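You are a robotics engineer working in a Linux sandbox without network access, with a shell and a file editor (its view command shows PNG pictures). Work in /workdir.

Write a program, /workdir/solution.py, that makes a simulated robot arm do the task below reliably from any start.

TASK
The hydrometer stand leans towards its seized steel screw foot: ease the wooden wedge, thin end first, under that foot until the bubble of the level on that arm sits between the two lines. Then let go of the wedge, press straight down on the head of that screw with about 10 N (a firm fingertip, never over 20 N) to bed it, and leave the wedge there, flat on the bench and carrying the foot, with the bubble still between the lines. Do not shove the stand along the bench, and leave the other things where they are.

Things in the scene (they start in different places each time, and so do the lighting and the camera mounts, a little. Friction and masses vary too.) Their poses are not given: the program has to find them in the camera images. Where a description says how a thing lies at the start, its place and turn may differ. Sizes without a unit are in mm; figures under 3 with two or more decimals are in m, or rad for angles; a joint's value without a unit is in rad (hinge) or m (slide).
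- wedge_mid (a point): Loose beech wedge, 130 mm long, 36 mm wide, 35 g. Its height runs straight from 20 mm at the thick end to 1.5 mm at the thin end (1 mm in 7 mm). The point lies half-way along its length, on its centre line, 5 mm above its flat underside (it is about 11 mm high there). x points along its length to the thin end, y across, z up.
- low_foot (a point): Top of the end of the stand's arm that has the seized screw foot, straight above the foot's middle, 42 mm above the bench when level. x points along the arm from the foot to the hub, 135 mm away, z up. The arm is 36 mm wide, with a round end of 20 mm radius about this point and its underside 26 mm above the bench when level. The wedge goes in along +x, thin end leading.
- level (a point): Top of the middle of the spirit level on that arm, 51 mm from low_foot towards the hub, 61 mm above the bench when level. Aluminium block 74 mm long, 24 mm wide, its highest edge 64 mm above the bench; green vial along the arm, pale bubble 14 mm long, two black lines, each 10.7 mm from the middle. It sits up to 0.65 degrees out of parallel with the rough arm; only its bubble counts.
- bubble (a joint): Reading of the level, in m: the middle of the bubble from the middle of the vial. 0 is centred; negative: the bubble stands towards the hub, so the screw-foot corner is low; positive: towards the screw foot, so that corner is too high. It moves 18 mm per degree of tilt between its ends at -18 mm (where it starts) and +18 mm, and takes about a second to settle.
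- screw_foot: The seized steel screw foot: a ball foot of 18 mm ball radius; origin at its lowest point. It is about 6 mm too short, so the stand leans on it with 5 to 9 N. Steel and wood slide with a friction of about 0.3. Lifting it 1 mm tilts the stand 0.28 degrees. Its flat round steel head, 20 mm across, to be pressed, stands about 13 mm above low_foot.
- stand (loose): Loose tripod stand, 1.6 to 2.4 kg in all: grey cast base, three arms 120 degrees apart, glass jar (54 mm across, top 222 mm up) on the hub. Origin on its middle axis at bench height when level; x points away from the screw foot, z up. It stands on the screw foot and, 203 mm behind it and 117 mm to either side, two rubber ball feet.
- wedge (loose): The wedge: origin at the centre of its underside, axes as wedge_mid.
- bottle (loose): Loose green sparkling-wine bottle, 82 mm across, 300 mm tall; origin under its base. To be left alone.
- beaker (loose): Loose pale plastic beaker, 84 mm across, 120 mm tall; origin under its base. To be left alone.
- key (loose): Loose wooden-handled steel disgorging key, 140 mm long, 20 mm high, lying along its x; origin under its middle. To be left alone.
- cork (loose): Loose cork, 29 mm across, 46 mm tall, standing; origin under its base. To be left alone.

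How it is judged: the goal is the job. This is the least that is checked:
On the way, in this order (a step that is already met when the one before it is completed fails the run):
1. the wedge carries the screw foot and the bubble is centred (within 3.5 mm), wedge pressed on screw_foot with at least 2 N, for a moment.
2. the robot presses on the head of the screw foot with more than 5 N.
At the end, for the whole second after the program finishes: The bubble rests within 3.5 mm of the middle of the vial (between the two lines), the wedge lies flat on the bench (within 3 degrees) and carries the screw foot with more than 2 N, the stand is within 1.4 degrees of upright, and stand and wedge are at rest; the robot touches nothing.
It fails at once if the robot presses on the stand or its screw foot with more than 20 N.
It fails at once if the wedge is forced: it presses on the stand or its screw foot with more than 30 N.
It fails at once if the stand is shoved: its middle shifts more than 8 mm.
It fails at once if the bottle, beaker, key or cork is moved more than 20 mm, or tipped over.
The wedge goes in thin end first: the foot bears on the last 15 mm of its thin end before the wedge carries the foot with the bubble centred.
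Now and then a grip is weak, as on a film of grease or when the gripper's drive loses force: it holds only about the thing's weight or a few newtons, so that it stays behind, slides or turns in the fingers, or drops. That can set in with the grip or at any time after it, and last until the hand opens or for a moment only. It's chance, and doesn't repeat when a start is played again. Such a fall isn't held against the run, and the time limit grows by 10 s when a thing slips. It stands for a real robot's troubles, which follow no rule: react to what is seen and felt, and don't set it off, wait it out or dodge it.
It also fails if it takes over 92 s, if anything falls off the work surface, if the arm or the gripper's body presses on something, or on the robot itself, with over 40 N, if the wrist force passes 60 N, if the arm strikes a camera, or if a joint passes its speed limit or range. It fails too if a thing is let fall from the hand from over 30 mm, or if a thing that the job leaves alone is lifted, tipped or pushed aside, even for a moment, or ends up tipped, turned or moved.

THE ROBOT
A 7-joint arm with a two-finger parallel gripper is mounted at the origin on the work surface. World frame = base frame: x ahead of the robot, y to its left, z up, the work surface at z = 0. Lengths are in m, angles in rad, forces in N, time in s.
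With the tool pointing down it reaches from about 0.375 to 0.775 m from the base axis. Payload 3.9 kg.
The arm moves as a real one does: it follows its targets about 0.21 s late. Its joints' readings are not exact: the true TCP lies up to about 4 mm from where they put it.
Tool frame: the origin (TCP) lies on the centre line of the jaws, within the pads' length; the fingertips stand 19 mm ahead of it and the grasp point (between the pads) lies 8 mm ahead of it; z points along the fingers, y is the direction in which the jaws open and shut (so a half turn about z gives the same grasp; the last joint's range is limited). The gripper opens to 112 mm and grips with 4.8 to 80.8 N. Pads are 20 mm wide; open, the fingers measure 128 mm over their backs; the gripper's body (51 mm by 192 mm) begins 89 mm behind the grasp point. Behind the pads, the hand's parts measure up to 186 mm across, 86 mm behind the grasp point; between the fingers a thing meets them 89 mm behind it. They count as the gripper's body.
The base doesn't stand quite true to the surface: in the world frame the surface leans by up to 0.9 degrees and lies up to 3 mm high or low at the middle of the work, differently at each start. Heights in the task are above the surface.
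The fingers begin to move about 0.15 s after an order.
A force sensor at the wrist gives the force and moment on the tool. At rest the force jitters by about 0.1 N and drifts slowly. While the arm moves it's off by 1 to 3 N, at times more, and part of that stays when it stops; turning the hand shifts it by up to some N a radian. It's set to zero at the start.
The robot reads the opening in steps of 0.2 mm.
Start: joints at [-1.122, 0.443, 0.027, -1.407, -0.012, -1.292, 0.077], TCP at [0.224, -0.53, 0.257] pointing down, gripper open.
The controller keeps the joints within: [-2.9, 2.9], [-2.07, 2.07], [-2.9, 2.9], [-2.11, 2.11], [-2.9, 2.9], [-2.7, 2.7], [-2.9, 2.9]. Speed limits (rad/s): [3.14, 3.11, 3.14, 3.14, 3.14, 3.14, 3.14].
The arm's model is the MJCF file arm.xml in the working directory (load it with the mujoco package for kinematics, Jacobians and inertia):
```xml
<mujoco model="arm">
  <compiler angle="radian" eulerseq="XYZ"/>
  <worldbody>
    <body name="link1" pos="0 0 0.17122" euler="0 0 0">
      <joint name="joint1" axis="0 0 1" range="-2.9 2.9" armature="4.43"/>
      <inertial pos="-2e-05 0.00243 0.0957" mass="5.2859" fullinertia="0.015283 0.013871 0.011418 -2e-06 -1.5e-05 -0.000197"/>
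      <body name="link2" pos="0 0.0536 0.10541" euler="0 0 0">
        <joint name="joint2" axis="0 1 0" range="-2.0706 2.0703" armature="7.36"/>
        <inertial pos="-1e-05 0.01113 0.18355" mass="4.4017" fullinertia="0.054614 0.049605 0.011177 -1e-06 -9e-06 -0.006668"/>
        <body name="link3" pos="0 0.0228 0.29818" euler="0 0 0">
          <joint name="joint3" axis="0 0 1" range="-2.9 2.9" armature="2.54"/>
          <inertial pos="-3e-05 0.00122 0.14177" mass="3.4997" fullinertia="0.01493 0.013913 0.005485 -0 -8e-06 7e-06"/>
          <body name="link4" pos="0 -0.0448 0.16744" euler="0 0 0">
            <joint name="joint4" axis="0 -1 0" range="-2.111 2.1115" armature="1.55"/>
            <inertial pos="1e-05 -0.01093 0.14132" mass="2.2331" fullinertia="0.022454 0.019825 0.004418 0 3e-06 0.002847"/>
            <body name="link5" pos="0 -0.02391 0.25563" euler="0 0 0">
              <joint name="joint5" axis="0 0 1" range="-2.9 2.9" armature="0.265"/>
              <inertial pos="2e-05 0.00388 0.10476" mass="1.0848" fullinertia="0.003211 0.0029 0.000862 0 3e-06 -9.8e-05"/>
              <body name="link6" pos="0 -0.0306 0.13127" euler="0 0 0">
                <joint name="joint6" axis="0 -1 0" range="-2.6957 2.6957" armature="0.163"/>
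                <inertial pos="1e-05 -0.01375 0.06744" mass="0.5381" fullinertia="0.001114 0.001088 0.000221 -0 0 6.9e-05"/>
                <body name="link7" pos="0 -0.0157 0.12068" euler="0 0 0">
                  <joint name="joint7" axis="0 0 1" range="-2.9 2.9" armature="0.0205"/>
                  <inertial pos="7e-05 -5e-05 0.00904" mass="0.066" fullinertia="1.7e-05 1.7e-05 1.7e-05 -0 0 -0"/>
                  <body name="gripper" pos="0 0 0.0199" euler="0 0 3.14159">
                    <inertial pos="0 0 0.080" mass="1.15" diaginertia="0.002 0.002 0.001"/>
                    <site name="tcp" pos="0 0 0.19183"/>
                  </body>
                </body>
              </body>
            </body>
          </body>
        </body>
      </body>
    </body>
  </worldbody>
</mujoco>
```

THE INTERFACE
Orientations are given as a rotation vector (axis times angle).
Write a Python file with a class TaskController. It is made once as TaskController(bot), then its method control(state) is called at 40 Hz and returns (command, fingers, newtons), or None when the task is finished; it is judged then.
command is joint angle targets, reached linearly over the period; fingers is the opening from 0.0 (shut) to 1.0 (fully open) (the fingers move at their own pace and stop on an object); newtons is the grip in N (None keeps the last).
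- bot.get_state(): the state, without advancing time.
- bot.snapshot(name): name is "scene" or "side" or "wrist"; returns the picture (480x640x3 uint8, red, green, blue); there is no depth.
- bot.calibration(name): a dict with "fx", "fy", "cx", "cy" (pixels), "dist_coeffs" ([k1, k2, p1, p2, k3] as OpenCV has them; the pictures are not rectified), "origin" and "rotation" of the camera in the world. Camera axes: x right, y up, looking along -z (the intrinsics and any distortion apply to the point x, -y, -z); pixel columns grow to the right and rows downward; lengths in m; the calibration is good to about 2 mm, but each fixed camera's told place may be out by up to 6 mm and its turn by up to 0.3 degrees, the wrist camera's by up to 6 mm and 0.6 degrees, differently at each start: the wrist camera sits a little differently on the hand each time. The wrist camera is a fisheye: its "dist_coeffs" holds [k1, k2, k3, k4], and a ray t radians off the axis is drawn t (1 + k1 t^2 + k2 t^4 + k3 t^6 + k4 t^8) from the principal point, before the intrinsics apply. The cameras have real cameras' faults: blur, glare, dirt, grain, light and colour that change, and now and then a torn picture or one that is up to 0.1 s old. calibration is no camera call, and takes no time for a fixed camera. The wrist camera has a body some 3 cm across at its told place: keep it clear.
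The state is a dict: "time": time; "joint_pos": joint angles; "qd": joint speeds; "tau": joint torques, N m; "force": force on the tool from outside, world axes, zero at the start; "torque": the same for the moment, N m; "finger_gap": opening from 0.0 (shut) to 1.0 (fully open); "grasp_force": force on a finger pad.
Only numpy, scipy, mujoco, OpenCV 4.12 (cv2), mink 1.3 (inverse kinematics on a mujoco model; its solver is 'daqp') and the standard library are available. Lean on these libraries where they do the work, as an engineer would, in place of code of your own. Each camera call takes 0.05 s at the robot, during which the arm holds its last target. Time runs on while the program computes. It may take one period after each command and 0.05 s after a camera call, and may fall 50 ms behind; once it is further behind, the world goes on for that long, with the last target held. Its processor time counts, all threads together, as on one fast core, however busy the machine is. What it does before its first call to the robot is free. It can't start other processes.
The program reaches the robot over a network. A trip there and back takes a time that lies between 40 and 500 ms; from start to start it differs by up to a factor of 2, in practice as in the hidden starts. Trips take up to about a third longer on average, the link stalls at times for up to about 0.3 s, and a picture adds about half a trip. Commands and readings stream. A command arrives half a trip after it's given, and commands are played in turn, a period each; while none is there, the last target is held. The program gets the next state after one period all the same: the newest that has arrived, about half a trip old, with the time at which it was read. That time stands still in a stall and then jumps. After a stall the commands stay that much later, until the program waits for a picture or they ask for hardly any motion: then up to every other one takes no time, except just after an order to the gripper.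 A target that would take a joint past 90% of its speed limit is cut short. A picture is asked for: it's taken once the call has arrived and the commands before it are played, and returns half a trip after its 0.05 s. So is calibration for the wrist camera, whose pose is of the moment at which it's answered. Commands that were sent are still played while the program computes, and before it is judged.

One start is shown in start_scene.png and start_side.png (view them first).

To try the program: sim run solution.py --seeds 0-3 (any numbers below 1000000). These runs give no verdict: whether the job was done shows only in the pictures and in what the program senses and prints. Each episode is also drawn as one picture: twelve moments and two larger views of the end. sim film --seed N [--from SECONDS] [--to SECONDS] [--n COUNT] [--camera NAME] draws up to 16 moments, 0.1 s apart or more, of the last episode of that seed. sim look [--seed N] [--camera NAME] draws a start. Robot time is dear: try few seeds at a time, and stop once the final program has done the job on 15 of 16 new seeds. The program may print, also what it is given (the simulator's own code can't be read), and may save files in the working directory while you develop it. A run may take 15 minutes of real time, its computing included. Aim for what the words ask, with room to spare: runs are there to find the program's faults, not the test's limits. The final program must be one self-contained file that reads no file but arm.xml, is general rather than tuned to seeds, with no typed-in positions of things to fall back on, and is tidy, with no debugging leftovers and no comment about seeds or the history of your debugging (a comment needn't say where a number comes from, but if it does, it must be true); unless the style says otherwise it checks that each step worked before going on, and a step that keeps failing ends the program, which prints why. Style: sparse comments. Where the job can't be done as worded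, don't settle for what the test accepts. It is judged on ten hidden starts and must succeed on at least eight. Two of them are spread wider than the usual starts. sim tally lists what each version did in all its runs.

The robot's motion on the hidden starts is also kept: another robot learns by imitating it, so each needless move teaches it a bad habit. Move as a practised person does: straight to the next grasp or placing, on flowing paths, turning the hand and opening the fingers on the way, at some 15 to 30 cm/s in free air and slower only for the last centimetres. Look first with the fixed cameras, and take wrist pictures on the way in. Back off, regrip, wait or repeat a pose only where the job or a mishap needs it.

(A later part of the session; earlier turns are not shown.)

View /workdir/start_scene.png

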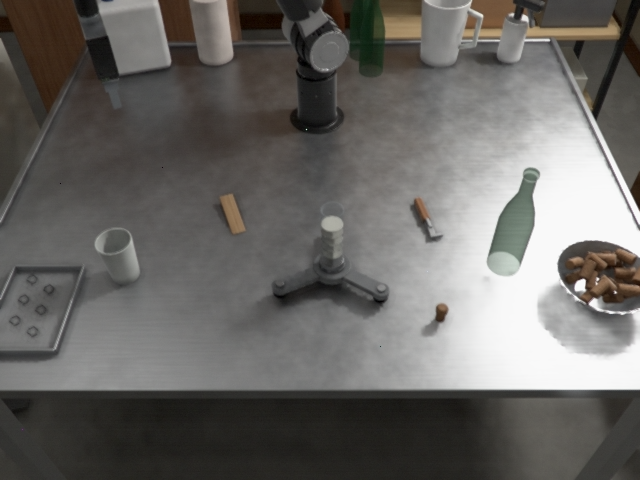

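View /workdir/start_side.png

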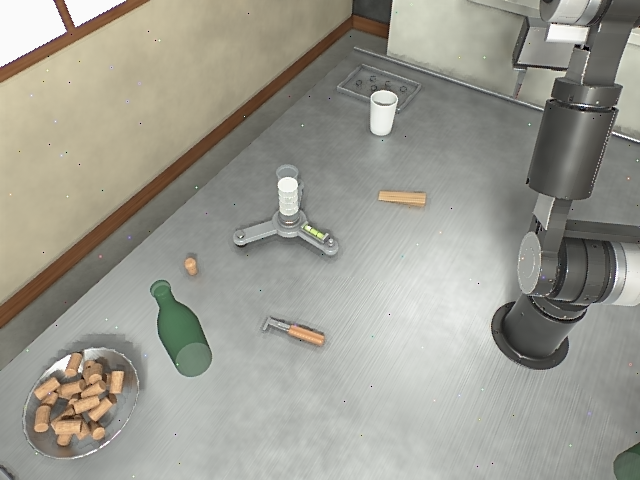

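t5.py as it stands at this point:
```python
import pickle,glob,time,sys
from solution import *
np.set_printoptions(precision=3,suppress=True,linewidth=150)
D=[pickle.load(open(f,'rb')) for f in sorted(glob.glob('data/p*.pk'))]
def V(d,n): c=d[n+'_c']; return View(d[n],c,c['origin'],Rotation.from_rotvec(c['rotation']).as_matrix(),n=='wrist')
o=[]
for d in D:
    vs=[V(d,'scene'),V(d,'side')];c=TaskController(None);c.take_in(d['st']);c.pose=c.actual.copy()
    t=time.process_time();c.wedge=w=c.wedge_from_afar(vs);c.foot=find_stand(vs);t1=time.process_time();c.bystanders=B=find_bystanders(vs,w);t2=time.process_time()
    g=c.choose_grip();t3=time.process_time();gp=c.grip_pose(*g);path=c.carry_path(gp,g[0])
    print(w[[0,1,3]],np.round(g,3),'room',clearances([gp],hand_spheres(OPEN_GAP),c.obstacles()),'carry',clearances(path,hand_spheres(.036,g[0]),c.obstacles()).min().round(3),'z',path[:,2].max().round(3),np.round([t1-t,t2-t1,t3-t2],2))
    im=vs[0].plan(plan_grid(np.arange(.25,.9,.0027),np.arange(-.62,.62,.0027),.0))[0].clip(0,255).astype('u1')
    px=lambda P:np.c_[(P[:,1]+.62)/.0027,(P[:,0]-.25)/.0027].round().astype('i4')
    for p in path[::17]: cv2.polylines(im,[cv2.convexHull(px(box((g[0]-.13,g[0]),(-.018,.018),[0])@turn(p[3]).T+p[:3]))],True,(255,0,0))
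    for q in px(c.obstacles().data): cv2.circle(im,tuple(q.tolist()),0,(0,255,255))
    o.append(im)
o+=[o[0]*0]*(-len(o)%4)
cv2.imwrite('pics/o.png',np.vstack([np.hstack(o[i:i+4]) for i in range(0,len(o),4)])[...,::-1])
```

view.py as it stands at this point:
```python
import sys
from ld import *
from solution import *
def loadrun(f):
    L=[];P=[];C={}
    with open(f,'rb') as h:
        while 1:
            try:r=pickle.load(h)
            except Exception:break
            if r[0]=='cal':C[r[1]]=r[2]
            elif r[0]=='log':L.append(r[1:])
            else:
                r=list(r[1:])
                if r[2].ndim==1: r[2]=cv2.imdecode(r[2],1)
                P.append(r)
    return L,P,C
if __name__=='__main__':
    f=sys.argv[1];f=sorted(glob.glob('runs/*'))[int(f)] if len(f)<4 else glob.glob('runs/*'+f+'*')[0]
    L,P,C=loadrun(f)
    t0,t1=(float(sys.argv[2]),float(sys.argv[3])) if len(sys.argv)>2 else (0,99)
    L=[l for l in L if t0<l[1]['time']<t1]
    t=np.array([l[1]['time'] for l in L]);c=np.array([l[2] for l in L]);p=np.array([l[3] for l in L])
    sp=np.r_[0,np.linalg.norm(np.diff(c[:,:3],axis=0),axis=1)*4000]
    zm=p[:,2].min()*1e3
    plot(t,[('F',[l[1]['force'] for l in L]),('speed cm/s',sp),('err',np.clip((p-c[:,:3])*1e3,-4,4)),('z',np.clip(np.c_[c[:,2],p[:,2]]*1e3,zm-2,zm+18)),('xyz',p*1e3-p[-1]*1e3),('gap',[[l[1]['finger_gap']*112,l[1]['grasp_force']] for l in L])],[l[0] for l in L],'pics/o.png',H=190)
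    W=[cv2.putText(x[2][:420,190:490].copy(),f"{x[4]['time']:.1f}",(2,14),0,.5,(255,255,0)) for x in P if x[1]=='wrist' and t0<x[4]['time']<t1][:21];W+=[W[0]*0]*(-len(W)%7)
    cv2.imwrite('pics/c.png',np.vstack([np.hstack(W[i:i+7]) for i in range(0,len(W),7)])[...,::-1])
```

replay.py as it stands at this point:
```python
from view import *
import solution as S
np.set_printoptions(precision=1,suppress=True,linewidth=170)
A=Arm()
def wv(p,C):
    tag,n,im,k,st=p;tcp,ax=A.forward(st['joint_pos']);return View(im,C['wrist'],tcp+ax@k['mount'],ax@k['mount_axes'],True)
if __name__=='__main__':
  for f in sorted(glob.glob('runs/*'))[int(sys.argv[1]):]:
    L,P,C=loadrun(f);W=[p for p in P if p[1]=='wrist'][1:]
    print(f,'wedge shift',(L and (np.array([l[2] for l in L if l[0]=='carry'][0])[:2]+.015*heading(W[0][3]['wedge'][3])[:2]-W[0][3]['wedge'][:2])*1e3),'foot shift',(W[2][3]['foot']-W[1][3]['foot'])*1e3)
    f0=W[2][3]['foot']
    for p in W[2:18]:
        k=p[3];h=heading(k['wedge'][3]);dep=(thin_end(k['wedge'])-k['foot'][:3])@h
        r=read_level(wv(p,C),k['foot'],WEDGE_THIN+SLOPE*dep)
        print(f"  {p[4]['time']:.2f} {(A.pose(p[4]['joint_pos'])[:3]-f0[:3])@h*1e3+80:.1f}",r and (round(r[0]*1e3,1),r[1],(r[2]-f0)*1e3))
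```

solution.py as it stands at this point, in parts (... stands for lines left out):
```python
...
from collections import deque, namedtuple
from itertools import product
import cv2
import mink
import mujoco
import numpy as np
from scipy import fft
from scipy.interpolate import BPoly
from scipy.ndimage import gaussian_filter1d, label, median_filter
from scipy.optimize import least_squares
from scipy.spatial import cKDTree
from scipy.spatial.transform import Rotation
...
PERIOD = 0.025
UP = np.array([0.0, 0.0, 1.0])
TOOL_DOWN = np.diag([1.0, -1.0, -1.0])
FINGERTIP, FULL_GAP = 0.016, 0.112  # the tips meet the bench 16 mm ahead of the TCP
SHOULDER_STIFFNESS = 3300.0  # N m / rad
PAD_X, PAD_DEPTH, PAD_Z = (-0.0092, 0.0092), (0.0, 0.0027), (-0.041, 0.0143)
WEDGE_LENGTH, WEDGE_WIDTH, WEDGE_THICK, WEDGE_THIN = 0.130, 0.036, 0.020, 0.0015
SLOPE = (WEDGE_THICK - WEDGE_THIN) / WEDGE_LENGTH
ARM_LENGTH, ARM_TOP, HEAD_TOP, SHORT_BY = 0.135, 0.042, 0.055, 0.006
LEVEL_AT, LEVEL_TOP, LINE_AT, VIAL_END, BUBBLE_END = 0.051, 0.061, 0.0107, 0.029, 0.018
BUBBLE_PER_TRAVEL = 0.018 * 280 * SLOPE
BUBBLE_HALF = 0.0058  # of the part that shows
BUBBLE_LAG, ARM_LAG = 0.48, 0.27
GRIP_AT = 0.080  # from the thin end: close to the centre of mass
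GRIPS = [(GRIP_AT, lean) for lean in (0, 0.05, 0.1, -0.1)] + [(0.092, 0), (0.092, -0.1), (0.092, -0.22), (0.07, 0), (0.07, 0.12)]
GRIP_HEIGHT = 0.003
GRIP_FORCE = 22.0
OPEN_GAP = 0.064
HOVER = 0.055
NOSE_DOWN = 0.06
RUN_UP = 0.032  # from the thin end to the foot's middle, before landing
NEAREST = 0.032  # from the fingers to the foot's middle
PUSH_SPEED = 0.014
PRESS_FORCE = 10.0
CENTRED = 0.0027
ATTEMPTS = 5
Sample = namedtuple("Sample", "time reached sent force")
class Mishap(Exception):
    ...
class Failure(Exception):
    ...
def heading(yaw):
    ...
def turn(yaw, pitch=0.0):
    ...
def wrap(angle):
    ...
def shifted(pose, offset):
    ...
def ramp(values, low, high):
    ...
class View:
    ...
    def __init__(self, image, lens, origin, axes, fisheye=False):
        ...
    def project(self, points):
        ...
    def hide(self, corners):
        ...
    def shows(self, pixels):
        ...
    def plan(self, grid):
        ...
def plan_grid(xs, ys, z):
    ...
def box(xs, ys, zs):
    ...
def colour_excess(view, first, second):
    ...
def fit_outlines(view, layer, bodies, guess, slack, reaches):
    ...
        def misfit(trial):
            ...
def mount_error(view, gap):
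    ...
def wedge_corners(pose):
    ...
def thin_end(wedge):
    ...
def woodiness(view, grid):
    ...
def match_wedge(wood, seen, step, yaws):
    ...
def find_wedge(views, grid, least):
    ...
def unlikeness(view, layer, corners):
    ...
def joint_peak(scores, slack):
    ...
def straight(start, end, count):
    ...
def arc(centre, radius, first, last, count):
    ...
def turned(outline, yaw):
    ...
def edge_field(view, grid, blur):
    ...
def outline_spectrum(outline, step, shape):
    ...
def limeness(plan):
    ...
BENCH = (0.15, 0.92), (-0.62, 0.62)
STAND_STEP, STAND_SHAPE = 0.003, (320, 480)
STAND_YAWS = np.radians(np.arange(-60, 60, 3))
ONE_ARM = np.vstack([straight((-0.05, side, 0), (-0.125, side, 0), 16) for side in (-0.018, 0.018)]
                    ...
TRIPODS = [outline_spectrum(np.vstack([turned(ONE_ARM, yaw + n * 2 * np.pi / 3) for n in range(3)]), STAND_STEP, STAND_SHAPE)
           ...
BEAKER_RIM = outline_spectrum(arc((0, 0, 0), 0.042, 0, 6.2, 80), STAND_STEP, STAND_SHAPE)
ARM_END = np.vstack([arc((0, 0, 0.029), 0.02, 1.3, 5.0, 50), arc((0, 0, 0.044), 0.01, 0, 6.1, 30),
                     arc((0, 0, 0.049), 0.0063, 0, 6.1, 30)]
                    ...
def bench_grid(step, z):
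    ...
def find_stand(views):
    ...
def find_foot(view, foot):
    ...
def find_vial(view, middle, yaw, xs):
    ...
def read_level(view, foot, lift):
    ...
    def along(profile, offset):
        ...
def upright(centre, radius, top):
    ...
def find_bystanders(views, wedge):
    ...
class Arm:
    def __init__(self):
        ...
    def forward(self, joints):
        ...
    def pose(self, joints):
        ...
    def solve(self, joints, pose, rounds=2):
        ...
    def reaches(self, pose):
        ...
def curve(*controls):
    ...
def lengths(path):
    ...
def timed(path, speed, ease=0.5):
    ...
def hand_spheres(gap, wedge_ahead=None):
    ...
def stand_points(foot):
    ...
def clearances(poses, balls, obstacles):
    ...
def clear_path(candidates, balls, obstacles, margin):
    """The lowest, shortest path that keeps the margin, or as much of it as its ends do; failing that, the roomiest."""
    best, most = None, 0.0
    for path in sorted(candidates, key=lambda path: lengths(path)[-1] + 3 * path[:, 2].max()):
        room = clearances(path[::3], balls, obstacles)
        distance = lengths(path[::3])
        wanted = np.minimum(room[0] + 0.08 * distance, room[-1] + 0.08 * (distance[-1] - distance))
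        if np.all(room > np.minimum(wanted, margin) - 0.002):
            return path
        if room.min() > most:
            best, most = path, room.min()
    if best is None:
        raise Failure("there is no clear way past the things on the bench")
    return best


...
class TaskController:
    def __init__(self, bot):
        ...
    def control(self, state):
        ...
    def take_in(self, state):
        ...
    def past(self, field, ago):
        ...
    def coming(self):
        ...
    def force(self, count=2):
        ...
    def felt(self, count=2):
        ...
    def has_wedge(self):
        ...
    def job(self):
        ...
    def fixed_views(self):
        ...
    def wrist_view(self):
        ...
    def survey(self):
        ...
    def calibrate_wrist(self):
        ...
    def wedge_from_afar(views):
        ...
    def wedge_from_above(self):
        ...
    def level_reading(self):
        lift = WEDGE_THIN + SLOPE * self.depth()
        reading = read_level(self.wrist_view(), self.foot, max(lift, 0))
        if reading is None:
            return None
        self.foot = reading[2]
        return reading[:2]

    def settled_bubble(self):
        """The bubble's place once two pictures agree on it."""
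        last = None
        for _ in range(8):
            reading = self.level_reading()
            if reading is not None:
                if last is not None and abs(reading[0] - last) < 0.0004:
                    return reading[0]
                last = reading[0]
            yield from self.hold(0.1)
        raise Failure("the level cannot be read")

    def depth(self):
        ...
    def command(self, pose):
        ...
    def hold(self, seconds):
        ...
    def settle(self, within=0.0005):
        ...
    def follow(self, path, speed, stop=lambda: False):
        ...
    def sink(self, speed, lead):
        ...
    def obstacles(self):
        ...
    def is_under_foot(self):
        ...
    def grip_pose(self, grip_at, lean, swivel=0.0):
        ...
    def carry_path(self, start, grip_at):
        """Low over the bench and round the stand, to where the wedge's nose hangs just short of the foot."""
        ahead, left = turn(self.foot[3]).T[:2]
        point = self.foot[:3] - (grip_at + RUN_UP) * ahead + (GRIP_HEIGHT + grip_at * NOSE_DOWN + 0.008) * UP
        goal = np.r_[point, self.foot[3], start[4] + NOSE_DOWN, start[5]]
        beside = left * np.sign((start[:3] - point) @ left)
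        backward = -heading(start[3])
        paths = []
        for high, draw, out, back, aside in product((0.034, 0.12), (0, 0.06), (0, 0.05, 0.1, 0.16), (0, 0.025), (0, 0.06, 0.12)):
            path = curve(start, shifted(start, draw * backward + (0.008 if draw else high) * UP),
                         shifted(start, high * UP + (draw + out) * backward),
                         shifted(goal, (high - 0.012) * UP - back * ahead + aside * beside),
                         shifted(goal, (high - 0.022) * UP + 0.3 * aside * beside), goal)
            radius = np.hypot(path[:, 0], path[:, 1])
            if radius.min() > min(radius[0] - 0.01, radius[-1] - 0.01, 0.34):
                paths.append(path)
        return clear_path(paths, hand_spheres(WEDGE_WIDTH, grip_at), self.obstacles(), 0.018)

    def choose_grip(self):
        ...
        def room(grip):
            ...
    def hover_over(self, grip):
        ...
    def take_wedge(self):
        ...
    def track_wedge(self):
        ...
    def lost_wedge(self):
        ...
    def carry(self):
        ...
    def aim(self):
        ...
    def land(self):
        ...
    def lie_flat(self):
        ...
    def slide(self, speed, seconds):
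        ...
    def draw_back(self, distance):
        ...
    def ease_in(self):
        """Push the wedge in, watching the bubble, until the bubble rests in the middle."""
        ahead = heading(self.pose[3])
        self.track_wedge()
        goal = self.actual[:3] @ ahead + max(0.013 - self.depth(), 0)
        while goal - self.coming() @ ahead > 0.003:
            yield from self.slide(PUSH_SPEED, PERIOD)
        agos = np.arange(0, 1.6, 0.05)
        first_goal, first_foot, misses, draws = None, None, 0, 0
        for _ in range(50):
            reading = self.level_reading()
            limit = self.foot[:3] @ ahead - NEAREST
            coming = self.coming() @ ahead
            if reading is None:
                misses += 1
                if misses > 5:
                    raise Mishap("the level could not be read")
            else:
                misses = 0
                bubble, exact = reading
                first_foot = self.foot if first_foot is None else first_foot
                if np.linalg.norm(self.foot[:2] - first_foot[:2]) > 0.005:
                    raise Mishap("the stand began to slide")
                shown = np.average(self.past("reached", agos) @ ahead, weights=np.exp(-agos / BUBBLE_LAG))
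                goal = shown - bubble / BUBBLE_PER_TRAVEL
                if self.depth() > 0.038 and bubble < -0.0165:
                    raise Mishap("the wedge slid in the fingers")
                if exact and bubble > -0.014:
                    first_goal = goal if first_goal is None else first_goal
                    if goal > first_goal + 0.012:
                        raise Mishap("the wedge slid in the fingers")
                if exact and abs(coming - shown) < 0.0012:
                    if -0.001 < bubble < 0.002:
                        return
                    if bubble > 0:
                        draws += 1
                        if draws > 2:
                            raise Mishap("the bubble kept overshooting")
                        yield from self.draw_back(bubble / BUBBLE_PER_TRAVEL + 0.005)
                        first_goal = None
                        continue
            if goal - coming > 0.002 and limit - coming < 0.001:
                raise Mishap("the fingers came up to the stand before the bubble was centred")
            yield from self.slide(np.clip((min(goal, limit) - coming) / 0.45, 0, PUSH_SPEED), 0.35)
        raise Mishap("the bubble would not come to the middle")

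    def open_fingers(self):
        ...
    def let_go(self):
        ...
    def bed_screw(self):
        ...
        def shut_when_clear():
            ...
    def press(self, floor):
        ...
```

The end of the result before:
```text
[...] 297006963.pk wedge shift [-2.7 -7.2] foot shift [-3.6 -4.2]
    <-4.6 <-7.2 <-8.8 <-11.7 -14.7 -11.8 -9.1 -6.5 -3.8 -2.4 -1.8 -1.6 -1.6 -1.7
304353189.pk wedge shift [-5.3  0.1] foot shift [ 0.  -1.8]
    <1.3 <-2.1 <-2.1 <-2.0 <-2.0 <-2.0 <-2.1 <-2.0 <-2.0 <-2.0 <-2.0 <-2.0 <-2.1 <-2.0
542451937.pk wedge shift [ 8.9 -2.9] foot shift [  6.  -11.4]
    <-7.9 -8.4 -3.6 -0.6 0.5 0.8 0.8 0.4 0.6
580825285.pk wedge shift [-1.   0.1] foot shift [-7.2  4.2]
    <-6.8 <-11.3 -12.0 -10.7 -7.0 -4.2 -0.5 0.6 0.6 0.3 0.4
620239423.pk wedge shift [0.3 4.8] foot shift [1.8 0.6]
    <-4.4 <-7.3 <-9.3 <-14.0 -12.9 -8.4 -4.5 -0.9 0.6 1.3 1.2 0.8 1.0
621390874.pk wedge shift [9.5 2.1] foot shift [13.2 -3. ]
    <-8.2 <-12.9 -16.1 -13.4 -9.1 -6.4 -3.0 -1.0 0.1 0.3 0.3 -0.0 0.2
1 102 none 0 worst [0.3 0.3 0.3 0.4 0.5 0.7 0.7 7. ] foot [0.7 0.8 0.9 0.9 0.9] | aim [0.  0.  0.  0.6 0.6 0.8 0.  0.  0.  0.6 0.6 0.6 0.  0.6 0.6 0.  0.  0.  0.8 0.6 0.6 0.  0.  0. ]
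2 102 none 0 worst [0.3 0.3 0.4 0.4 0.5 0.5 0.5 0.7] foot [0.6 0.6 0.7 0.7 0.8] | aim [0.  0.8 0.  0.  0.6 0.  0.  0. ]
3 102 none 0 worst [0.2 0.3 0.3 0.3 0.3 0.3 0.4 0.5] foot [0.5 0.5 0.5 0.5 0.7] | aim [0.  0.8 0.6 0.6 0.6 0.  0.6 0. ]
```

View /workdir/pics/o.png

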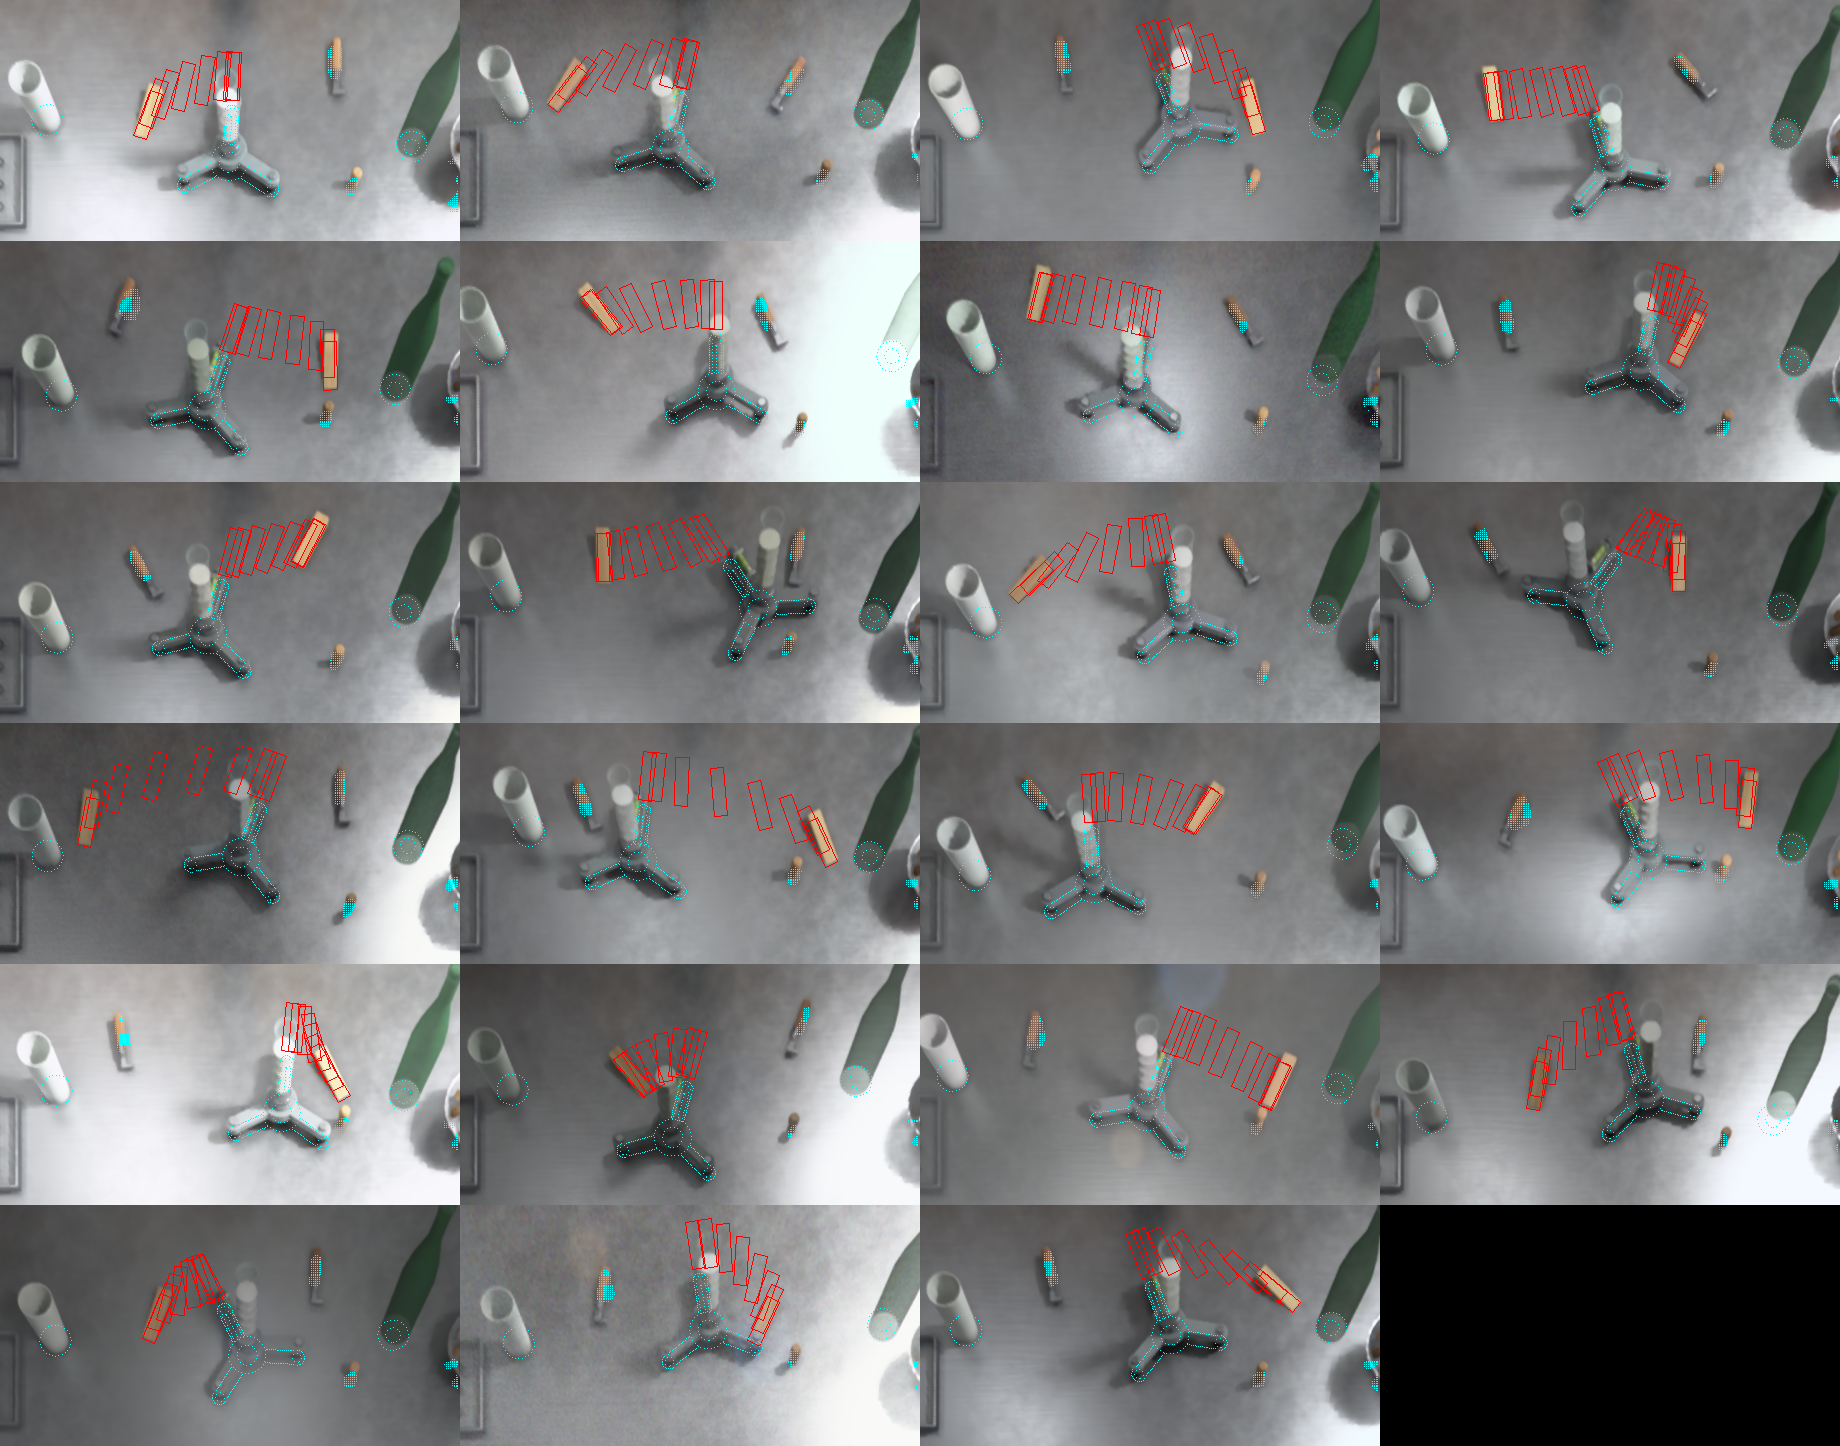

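```bash
cd /workdir; python - <<'E'
s=open('solution.py').read()
def rep(a,b):
    global s
    assert s.count(a)==1,a
    s=s.replace(a,b)
rep("lengths(path)[-1] + 3 * path[:, 2].max()","lengths(path)[-1] + 3 * max(path[:, 2].max(), 0.05)")
rep('''            path = curve(start, shifted(start, draw * backward + (0.008 if draw else high) * UP),
''','''            lifted = shifted(start, (0.012 if draw else 0.8 * high) * UP)
            path = curve(start, lifted, shifted(lifted, draw * backward),
''')
rep('''            if reading is None:
                misses += 1''','''            if reading is None or (first_goal is not None and not reading[1]):
                misses += 1''')
rep('''            if reading is not None:
                if last''','''            if reading is not None and reading[1]:
                if last''')
open('solution.py','w').write(s)
E
python t5.py | cut -c20-100 | tail -12; cat solution.py dbg_tail.py > dbg.py; (for s in 113 123 128 129; do sim run dbg.py --seeds $s; done) 2>&1
```

```text
02] [ 0.08  0.   -0.6 ] room [0.04] carry 0.011 z 0.031 [0.31 0.05 0.03]
87] [ 0.08  0.   -0.8 ] room [0.04] carry 0.01 z 0.033 [0.31 0.05 0.07]
 [ 0.08  0.   -0.4 ] room [0.024] carry 0.011 z 0.031 [0.31 0.05 0.03]
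96] [0.08 0.   0.  ] room [0.04] carry 0.011 z 0.033 [0.3  0.05 0.02]
98] [ 0.08  0.   -0.6 ] room [0.04] carry 0.01 z 0.033 [0.3  0.05 0.04]
 [0.08 0.   0.  ] room [0.04] carry 0.011 z 0.031 [0.29 0.05 0.03]
08] [0.08 0.   0.  ] room [0.04] carry 0.011 z 0.033 [0.29 0.05 0.03]
27] [0.08 0.   0.  ] room [0.021] carry 0.011 z 0.033 [0.3  0.05 0.02]
74] [ 0.08  0.   -0.6 ] room [0.04] carry 0.011 z 0.031 [0.3  0.05 0.03]
85] [0.08 0.   0.  ] room [0.04] carry 0.011 z 0.031 [0.3  0.05 0.02]
34] [ 0.08  0.   -1.  ] room [0.04] carry -0.005 z 0.031 [0.3  0.05 0.06]
 [ 0.08  0.   -0.8 ] room [0.04] carry 0.011 z 0.031 [0.29 0.05 0.05]
seed 113: ran (28.05 s, 0.57 s of it while the program computed)
  peaks (forces smoothed over 0.04 s; joint_speed as a share of its limit): {'wrist_N': 14.34, 'joint_speed': 0.24}
  printed:
    /workdir/runs/r1799221454021885572.pk
    mount [  77.7  -18.  -174.2] aim shift [ 0.6 -9.   0.   0. ] foot [ 0.492 -0.135  0.004 -0.105] posture [ 0.06 -0.4 ]
    bench 4.5 -> 3.7
    head err -1.7 off [-1.2 -0.2] press 9.7
    Done: the screw is bedded and the bubble rests at +0.8 mm
    hover_over@0.0 take_wedge@5.4 carry@7.3 land@10.6 ease_in@13.9 open_fingers@18.1 bed_screw@18.5 settled_bubble@20.0 press@20.2 bed_screw@25.4 settled_bubble@26.3 @26.6
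    reads  4.7:<-2.4 9.8:<-5.2 10.0:-5.9 13.2:-4.0 16.7:-0.8 17.6:0.6 17.1:0.8 17.4:0.9 17.4:0.5 17.3:0.8
seed 113 drawn, picture: /workdir/pics/film_34_113.png
1 run
seed 123: ran (27.13 s, 0.54 s of it while the program computed)
  peaks (forces smoothed over 0.04 s; joint_speed as a share of its limit): {'wrist_N': 14.48, 'joint_speed': 0.22}
  printed:
    /workdir/runs/r1799221474110120300.pk
    mount [  83.4  -16.6 -172.8] aim shift [ 0.  -1.2  0.   0. ] foot [ 0.522  0.039  0.004 -0.367] posture [0.06 0.  ]
    bench 4.5 -> 9.9
    head err -6.8 off [-2.5 -1. ] press 9.6
    Done: the screw is bedded and the bubble rests at +0.7 mm
    hover_over@0.0 take_wedge@5.1 carry@7.0 land@9.4 ease_in@11.1 open_fingers@15.4 bed_screw@15.9 settled_bubble@17.4 press@17.6 bed_screw@24.5 settled_bubble@25.5 @25.7
    reads  4.8:<-7.7 9.6:-10.2 11.8:-7.9 16.3:-5.5 20.5:-1.6 22.2:0.2 20.1:1.0 20.6:0.9 20.9:0.6 20.8:0.7
seed 123 drawn, picture: /workdir/pics/film_35_123.png
1 run
seed 128: ran (6.47 s, 0.78 s of it while the program computed)
  peaks (forces smoothed over 0.04 s; joint_speed as a share of its limit): {'wrist_N': 1.11, 'joint_speed': 0.3}
  printed:
    /workdir/runs/r1799221497005438496.pk
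    Stopped: there is no clear way past the things on the bench
    hover_over@0.0 @4.8
    reads 
seed 128 drawn, picture: /workdir/pics/film_36_128.png
1 run
seed 129: ran (26.05 s, 0.61 s of it while the program computed)
  peaks (forces smoothed over 0.04 s; joint_speed as a share of its limit): {'wrist_N': 14.05, 'joint_speed': 0.3}
  printed:
    /workdir/runs/r1799221504291910358.pk
    mount [  85.6  -14.5 -176.8] aim shift [1.2 1.8 0.  0. ] foot [0.48  0.008 0.003 0.367] posture [ 0.06 -0.8 ]
    bench 2.7 -> -0.0
    head err 0.9 off [0.  0.4] press 9.6
    Done: the screw is bedded and the bubble rests at +0.8 mm
    hover_over@0.0 take_wedge@5.2 carry@7.2 land@10.0 ease_in@13.7 open_fingers@17.8 bed_screw@18.2 settled_bubble@19.7 press@19.9 bed_screw@23.4 settled_bubble@24.4 @24.6
    reads  3.9:<-10.3 9.4:-13.4 13.7:-9.7 18.4:-6.2 23.1:-2.3 24.9:-0.1 25.4:0.8 25.8:0.9 25.7:0.6 25.7:0.8
seed 129 drawn, picture: /workdir/pics/film_37_129.png
1 run
```

```bash
cd /workdir; python view.py 474110120300; cp pics/o.png pics/o1.png; cp pics/c.png pics/c1.png; python - <<'E'
from replay import *
L,P,C=loadrun(glob.glob('runs/*497005438496*')[0])
W=[p for p in P if p[1]=='wrist'];cv2.imwrite('pics/c.png',W[-1][2][...,::-1]);print(W[-1][3])
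E
```

View /workdir/pics/o1.png

View /workdir/pics/c1.png

View /workdir/pics/c.png

```text
{'foot': array([0.5, 0. , 0. , 0.2]), 'wedge': array([ 0.6,  0.2,  0. , -0.4,  0. ]), 'mount': array([ 0.1, -0. , -0.2]), 'mount_axes': array([[ 0. ,  1. ,  0.3],
       [ 1. , -0. , -0. ],
       [-0. ,  0.3, -1. ]])}
```

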